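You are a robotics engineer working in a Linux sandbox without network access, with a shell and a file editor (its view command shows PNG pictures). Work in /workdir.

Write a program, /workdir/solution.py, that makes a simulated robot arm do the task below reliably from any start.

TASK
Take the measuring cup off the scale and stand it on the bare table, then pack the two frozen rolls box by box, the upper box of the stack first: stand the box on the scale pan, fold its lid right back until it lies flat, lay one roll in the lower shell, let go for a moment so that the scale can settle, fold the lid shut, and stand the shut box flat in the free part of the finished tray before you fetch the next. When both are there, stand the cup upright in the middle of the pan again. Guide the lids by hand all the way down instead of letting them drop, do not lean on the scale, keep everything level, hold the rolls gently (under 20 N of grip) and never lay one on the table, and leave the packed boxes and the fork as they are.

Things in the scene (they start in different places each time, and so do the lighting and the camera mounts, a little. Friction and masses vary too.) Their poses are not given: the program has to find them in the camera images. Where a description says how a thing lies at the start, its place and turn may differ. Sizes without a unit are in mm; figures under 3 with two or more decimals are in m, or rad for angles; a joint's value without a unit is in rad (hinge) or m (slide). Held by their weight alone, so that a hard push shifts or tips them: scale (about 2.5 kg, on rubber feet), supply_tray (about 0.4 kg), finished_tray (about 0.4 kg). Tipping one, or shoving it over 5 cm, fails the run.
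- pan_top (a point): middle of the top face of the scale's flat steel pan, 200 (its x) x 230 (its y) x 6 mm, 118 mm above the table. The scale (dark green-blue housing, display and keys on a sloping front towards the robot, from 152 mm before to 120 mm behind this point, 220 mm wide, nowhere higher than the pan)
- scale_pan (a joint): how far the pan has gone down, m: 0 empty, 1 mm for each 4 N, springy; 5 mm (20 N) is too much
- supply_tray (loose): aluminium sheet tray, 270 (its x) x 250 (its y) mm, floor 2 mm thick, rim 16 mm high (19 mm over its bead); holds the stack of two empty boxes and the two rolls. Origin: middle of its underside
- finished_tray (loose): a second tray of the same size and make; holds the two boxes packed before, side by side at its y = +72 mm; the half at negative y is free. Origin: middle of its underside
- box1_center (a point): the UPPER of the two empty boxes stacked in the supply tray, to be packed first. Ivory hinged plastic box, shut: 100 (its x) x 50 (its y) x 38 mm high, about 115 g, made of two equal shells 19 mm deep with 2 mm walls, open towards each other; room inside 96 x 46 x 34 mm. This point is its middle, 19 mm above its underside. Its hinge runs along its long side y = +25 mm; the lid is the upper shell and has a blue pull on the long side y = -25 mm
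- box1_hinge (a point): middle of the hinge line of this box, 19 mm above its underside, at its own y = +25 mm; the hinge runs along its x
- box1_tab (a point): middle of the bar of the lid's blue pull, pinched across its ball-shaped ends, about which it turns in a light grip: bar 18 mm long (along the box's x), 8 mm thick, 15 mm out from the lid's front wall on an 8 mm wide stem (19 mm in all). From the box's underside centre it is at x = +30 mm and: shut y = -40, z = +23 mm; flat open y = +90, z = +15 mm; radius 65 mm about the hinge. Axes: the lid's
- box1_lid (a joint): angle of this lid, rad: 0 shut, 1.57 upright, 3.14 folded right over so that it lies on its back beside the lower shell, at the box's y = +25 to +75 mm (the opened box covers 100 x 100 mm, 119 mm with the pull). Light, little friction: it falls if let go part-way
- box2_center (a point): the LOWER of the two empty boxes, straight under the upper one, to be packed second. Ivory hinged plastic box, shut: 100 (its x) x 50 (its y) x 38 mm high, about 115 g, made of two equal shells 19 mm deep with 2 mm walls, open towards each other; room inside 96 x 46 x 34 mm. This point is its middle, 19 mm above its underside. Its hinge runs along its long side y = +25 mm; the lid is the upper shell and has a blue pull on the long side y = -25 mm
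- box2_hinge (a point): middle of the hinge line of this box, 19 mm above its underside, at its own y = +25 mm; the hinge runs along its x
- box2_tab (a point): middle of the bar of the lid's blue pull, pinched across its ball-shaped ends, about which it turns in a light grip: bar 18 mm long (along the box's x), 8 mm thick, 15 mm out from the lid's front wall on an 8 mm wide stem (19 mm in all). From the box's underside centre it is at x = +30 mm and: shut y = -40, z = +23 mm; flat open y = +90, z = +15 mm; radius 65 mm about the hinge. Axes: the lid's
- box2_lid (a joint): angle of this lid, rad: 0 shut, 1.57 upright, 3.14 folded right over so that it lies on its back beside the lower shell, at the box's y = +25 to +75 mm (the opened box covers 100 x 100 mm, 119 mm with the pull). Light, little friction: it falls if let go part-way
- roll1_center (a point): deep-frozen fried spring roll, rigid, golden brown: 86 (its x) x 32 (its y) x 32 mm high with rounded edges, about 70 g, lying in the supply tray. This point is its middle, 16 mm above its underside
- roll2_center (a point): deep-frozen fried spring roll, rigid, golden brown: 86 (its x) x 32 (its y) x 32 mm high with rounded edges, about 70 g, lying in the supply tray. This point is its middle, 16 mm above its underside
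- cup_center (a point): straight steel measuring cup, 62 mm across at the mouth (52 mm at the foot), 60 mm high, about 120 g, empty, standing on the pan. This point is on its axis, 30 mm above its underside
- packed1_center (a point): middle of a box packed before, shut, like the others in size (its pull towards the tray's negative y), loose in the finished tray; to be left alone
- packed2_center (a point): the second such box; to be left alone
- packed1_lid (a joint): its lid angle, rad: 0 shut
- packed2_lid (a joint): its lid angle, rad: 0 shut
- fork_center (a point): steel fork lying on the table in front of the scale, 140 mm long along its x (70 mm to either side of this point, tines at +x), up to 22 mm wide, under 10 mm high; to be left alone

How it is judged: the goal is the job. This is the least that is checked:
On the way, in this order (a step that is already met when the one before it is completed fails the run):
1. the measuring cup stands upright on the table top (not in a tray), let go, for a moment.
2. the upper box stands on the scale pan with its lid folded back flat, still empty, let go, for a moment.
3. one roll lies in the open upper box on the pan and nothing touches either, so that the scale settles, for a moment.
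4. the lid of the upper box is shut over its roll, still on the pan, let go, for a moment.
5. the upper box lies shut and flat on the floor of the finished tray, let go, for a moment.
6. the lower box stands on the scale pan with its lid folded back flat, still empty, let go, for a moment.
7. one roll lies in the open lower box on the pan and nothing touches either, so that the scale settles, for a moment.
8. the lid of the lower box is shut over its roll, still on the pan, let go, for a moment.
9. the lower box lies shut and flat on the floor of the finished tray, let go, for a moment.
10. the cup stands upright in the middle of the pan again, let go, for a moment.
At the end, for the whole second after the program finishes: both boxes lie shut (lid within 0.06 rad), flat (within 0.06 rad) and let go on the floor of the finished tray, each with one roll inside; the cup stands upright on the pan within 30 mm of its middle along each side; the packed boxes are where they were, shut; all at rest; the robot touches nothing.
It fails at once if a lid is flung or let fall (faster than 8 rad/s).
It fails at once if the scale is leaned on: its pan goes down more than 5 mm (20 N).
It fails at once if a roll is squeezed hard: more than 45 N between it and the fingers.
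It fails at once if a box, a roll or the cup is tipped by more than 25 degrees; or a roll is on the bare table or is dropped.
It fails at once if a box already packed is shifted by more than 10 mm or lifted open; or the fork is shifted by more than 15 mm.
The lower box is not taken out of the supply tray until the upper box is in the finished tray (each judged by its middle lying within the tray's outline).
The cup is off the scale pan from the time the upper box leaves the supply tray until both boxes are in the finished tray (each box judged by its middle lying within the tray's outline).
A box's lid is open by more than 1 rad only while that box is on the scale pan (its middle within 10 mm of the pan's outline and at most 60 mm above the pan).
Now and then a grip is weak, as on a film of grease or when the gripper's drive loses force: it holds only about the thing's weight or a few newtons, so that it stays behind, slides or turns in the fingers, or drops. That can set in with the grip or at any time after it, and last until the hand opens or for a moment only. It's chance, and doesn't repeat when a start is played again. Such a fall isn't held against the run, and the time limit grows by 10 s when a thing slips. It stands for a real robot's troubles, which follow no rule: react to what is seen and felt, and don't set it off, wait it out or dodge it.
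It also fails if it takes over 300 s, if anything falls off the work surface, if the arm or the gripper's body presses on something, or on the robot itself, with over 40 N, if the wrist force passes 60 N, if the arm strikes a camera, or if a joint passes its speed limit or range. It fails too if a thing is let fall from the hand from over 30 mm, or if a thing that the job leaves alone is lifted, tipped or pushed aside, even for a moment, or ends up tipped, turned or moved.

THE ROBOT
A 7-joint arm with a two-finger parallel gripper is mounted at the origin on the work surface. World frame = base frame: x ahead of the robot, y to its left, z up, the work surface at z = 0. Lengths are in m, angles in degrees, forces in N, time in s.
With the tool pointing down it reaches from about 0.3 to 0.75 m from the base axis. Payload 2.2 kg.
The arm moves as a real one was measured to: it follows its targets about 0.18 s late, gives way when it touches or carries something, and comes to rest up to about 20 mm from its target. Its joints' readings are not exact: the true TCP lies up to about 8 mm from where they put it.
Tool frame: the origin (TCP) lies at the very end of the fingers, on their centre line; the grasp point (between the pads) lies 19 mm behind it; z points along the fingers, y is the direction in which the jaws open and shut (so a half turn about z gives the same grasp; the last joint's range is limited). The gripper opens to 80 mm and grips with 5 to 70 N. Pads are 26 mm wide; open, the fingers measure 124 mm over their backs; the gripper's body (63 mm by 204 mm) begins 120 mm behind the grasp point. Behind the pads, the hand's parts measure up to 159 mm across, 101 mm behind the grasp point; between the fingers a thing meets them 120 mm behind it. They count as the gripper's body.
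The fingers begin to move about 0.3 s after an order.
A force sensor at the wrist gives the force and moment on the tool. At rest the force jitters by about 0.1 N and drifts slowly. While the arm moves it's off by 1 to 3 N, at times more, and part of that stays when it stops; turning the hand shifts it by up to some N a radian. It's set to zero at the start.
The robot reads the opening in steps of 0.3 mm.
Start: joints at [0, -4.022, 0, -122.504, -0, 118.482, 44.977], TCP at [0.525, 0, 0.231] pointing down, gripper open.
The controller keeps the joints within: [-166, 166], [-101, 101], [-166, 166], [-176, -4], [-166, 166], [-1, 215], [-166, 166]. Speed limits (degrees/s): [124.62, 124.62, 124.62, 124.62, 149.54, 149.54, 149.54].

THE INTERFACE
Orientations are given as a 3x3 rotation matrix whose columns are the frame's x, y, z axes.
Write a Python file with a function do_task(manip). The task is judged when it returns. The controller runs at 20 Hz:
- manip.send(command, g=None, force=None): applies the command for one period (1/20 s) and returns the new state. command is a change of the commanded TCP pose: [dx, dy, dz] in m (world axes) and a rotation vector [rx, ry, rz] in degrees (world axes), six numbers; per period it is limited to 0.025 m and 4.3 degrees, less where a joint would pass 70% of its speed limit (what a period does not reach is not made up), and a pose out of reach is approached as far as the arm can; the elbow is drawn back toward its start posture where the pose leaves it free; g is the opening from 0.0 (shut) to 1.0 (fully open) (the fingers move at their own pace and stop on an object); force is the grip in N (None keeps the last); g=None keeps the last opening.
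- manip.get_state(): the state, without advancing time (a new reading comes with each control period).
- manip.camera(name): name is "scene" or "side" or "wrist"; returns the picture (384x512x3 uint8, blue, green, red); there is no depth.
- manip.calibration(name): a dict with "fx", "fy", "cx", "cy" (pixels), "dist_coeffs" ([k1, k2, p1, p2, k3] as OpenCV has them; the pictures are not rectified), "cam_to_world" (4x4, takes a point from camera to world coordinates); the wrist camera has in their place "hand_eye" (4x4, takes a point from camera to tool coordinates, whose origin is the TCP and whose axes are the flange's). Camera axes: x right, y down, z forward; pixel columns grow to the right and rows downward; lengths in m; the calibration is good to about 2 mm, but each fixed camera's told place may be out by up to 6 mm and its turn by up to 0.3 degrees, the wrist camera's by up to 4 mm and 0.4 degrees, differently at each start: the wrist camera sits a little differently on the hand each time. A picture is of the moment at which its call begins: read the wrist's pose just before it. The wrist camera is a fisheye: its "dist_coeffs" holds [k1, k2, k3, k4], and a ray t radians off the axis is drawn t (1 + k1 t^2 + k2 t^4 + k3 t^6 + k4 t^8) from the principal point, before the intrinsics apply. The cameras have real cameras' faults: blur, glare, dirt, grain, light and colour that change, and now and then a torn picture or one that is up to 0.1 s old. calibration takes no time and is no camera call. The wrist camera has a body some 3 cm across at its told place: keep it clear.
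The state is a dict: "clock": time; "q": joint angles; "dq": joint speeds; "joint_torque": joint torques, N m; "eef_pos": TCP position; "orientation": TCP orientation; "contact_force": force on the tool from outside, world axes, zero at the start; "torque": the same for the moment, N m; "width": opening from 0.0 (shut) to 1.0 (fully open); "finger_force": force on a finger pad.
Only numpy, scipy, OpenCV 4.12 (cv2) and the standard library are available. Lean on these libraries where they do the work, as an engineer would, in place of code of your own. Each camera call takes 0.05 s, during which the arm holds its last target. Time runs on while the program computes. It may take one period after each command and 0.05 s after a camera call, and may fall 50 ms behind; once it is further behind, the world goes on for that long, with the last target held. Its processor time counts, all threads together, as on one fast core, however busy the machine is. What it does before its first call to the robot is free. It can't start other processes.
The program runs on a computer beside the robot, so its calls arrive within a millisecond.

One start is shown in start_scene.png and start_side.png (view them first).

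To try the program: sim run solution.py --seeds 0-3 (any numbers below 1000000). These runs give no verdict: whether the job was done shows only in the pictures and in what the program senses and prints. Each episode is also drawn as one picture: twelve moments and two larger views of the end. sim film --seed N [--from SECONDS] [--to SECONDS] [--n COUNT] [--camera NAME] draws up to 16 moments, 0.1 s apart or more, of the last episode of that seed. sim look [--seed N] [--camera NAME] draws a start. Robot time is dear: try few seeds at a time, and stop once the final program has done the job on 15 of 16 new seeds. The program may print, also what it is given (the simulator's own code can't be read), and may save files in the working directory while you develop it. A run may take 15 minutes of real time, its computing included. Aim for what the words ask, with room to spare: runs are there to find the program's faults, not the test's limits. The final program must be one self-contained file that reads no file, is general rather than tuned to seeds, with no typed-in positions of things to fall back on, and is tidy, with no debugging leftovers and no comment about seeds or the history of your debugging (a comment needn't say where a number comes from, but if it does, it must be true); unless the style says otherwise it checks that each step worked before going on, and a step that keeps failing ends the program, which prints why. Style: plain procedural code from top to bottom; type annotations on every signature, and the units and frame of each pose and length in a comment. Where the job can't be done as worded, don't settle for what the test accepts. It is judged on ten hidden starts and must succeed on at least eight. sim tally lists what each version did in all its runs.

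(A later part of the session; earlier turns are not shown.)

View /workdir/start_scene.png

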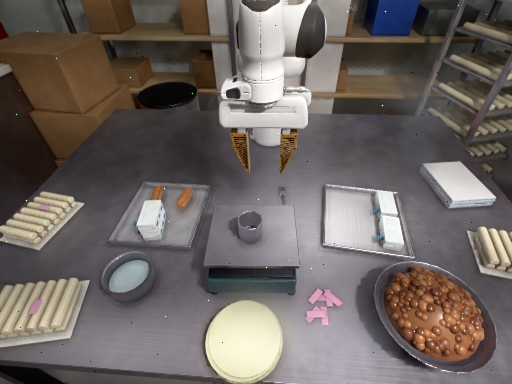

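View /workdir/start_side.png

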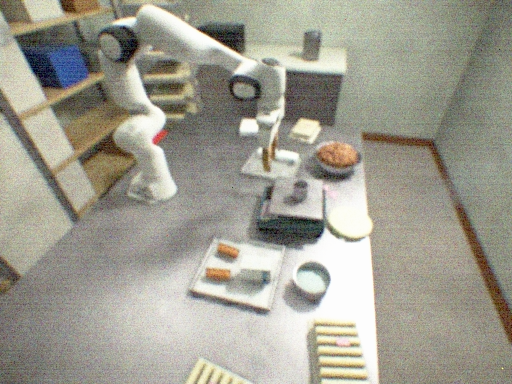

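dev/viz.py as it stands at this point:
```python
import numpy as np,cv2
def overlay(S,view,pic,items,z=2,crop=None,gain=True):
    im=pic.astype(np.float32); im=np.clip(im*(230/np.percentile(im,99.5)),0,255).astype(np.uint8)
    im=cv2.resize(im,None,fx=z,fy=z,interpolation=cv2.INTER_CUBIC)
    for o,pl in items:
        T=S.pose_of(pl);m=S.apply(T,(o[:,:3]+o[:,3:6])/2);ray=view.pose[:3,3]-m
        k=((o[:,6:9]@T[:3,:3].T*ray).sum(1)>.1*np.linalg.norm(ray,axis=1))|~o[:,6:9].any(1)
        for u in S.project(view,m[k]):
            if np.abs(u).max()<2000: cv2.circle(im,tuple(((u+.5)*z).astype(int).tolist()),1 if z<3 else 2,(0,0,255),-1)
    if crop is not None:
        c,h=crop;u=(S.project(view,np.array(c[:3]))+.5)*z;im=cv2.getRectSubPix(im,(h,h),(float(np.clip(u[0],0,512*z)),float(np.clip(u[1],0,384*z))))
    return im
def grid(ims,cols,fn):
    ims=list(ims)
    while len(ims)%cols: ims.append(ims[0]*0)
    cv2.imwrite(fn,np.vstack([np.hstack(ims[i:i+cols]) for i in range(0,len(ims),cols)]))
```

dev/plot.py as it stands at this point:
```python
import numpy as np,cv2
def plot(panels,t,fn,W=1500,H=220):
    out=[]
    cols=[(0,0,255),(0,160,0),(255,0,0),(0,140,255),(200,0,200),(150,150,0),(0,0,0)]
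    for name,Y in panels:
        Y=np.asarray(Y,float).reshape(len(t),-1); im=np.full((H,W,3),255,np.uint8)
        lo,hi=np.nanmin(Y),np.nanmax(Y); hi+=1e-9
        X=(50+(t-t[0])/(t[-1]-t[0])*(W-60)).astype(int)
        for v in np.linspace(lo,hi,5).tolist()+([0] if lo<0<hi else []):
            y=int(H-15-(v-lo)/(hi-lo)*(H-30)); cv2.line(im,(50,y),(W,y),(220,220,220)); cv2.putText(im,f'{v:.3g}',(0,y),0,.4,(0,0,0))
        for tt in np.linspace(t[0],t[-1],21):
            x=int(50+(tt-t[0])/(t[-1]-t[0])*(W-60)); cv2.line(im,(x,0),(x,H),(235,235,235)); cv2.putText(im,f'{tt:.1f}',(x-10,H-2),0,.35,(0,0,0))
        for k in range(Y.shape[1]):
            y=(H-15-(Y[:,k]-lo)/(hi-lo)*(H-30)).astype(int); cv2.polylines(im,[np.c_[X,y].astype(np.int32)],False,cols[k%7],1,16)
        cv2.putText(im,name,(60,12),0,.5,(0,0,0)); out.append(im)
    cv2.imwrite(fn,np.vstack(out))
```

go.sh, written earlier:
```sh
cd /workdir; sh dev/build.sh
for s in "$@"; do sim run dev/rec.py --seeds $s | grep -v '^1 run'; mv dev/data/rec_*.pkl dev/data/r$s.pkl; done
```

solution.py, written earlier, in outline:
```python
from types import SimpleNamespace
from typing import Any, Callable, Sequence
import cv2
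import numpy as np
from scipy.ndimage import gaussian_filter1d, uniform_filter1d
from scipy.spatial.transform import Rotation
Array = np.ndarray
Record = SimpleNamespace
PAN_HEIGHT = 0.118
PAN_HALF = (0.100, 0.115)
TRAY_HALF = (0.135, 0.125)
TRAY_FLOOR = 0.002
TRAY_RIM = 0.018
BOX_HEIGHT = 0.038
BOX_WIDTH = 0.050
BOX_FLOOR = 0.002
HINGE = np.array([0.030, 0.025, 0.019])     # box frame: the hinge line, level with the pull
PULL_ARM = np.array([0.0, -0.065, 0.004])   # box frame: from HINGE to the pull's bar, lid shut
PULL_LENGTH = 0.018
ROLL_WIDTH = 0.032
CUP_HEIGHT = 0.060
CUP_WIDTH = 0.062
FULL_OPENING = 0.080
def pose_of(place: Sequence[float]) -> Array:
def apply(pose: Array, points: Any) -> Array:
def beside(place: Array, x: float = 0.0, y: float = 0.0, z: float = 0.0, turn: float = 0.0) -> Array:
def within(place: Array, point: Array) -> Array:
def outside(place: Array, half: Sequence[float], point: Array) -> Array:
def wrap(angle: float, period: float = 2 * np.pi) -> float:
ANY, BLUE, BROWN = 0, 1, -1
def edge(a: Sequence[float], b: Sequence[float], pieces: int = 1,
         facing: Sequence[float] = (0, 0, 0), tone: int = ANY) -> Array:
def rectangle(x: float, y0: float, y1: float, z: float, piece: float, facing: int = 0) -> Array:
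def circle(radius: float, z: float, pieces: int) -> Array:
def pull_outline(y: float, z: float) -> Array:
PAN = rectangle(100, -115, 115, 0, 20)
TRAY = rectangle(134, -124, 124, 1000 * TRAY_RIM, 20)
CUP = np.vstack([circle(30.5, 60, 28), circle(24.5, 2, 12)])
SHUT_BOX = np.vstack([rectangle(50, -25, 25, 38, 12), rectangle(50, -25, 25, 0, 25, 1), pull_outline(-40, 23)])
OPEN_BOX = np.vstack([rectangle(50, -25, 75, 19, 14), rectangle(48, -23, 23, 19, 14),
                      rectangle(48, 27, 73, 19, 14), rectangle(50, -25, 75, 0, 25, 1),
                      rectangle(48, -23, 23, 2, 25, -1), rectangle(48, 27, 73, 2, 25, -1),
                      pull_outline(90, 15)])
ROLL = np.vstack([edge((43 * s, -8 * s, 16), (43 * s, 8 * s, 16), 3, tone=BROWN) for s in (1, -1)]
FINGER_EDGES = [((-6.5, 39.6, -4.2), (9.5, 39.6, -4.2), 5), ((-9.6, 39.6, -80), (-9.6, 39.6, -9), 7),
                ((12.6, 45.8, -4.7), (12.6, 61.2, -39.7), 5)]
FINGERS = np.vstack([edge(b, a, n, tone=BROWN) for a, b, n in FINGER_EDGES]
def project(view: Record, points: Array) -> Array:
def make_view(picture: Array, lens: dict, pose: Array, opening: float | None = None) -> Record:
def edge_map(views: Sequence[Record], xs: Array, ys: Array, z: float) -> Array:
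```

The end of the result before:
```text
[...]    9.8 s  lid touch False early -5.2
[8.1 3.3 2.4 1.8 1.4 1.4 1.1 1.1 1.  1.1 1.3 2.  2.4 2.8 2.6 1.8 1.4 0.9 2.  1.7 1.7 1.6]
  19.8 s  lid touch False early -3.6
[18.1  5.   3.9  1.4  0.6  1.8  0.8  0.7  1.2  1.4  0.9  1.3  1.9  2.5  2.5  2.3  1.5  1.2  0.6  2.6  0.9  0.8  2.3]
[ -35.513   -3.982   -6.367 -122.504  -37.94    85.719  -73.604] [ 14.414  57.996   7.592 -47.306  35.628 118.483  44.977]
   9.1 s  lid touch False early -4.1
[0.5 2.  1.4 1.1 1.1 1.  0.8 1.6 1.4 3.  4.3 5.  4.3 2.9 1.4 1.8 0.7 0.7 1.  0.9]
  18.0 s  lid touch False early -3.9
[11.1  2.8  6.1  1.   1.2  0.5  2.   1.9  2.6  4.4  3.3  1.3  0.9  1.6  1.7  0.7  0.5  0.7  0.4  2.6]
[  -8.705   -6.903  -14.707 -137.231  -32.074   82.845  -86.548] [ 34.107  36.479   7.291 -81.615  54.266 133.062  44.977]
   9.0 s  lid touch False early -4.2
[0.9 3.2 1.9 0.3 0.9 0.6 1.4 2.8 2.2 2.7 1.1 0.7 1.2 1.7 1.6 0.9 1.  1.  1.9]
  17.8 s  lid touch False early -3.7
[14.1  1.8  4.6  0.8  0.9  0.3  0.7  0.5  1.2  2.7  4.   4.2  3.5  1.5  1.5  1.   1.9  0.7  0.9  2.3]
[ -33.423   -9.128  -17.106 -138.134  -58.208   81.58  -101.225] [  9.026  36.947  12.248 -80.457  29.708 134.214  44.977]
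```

```bash
cd /workdir; cat > dev/show.py <<'E'
# usage: show.py seed plot t0 t1 | fits [from to] | views t0 t1
import pickle,numpy as np,cv2,sys
sys.path[:0]=['dev','.']
import solution as S
from viz import *
from plot import plot
np.set_printoptions(precision=1,suppress=True,linewidth=170)
R=pickle.load(open(f'dev/data/r{sys.argv[1]}.pkl','rb'));mode=sys.argv[2];a,b=(float(x) for x in (sys.argv[3:5] or (0,999)))
def V(i):
    v=R['views'][i];return S.make_view(v['pic'],R['lens'],v['hand']@R['lens']['hand_eye'],v['w'])
def lab(im,t): cv2.putText(im,t,(3,14),0,.5,(0,255,255),1);return im
if mode=='plot':
    L=[s for s in R['log'] if a<=s['t']<=b];G=lambda k:np.array([s[k] for s in L])
    plot([('p',G('p')-G('p')[0]),('err mm',np.clip((G('p')-G('want'))*1e3,-6,6)),('F',G('F')),('w',G('w')*1e3),('ff',G('ff'))],G('t'),'dev/a.png',H=170)
if mode in('fits','list'):
    ims=[]
    for nm,vs,g,p,st,ar in R['calls']:
        t=R['views'][vs[-1]]['t']
        if a<=t<=b:
            print(f'{t:6.1f} {nm:9s} n={len(vs)} st={st:.2f} d=',S.within(g,p)[:2]*1e3,'dyaw %.1f'%np.degrees(p[3]-g[3]))
            if st>.4 and mode=='fits': o=getattr(S,nm);ims.append(lab(overlay(S,V(vs[-1]),R['views'][vs[-1]]['pic'],[(o,p)],1.5 if 0 else 2,(S.apply(S.pose_of(p),o[:,:3].mean(0)),380)),f'{t:.1f} {nm} {st:.2f}'))
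    if ims:grid(ims,5,'dev/b.png')
if mode in('views','held'):
    grid([lab(cv2.convertScaleAbs(v['pic'],alpha=230/np.percentile(v['pic'],99.5))[60:384,60:460].copy(),f"{v['t']:.1f}") for v in R['views'] if a<=v['t']<=b and (mode=='views' or v['held'])],4,'dev/c.png')
E
sh dev/go.sh 20; python3 dev/show.py 20 fits
```

```text
seed 20: ran (67.71 s, 0.86 s of it while the program computed)
  peaks (forces smoothed over 0.04 s; joint_speed as a share of its limit): {'wrist_N': 2.38, 'joint_speed': 0.52}
  printed:
      17.4 s  early -0.8
      20.7 s  cup on the table
      36.1 s  early 1.7
      39.7 s  box on the pan
      42.7 s  folding the lid: the fingers shut to 13 mm, not 18 mm
      49.9 s  folding the lid: the fingers shut to 13 mm, not 18 mm
      57.1 s  folding the lid: the fingers shut to 13 mm, not 18 mm
      64.3 s  folding the lid: the fingers shut to 13 mm, not 18 mm
      66.4 s  stopped: the lid could not be folded in 4 tries
seed 20 drawn, picture: /workdir/pics/film_13_20.png
   7.3 CUP       n=2 st=0.52 d= [-0.5 -0.9] dyaw 0.0
  20.7 CUP       n=2 st=0.46 d= [2.8 0.5] dyaw -0.0
  26.1 SHUT_BOX  n=2 st=1.17 d= [-1.4 -0.1] dyaw 1.1
  39.7 SHUT_BOX  n=2 st=1.37 d= [0.3 1.2] dyaw 0.0
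  39.7 OPEN_BOX  n=2 st=0.15 d= [ 1.7 -0. ] dyaw -0.1
  47.0 SHUT_BOX  n=2 st=1.36 d= [-0.5  0.3] dyaw -0.4
  47.0 OPEN_BOX  n=2 st=0.16 d= [ 0.3 -1.1] dyaw -0.5
  54.2 SHUT_BOX  n=2 st=1.35 d= [-0.2  0.1] dyaw -0.3
  54.2 OPEN_BOX  n=2 st=0.15 d= [ 2.6 -1.3] dyaw -0.6
  61.4 SHUT_BOX  n=2 st=1.37 d= [-0.3  0.2] dyaw -0.3
  61.4 OPEN_BOX  n=2 st=0.14 d= [-25.1  -0.7] dyaw -1.3
```

```bash
cd /workdir; python3 dev/show.py 20 plot 5 45; python3 dev/show.py 20 views 0 47; python3 - <<'E'
import pickle
R=pickle.load(open('dev/data/r20.pkl','rb'))
for v in R['views']:
    if v['held']:print(v['t'],v['w'])
print([(round(s['t'],2),round(s['w']*1e3,1),round(s['ff'],1)) for s in R['log'] if 41.8<s['t']<43.2])
E
```

View /workdir/dev/a.png

View /workdir/dev/b.png

View /workdir/dev/c.png

```text
14.2667 0.05857192546583852
33.1167 0.04848298136645963
[(41.81, 33.9, 0.0), (41.86, 33.9, 0.0), (41.91, 33.9, 0.0), (41.96, 33.9, 0.0), (42.01, 33.9, 0.0), (42.06, 33.9, 0.0), (42.11, 33.9, 0.0), (42.16, 33.9, 0.0), (42.21, 33.9, 0.0), (42.26, 31.9, 0.0), (42.31, 27.7, 0.0), (42.36, 23.3, 0.0), (42.41, 18.5, 0.1), (42.46, 13.5, 4.2), (42.51, 12.9, 5.0), (42.56, 12.9, 5.0), (42.61, 12.9, 5.0), (42.66, 12.9, 5.0), (42.71, 12.9, 5.0), (42.76, 12.9, 5.0), (42.81, 12.9, 5.0), (42.86, 12.9, 5.0), (42.91, 12.9, 5.0), (42.96, 12.9, 5.0), (43.01, 12.9, 5.0), (43.06, 12.9, 5.0), (43.11, 12.9, 5.0), (43.16, 14.9, 1.2)]
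```

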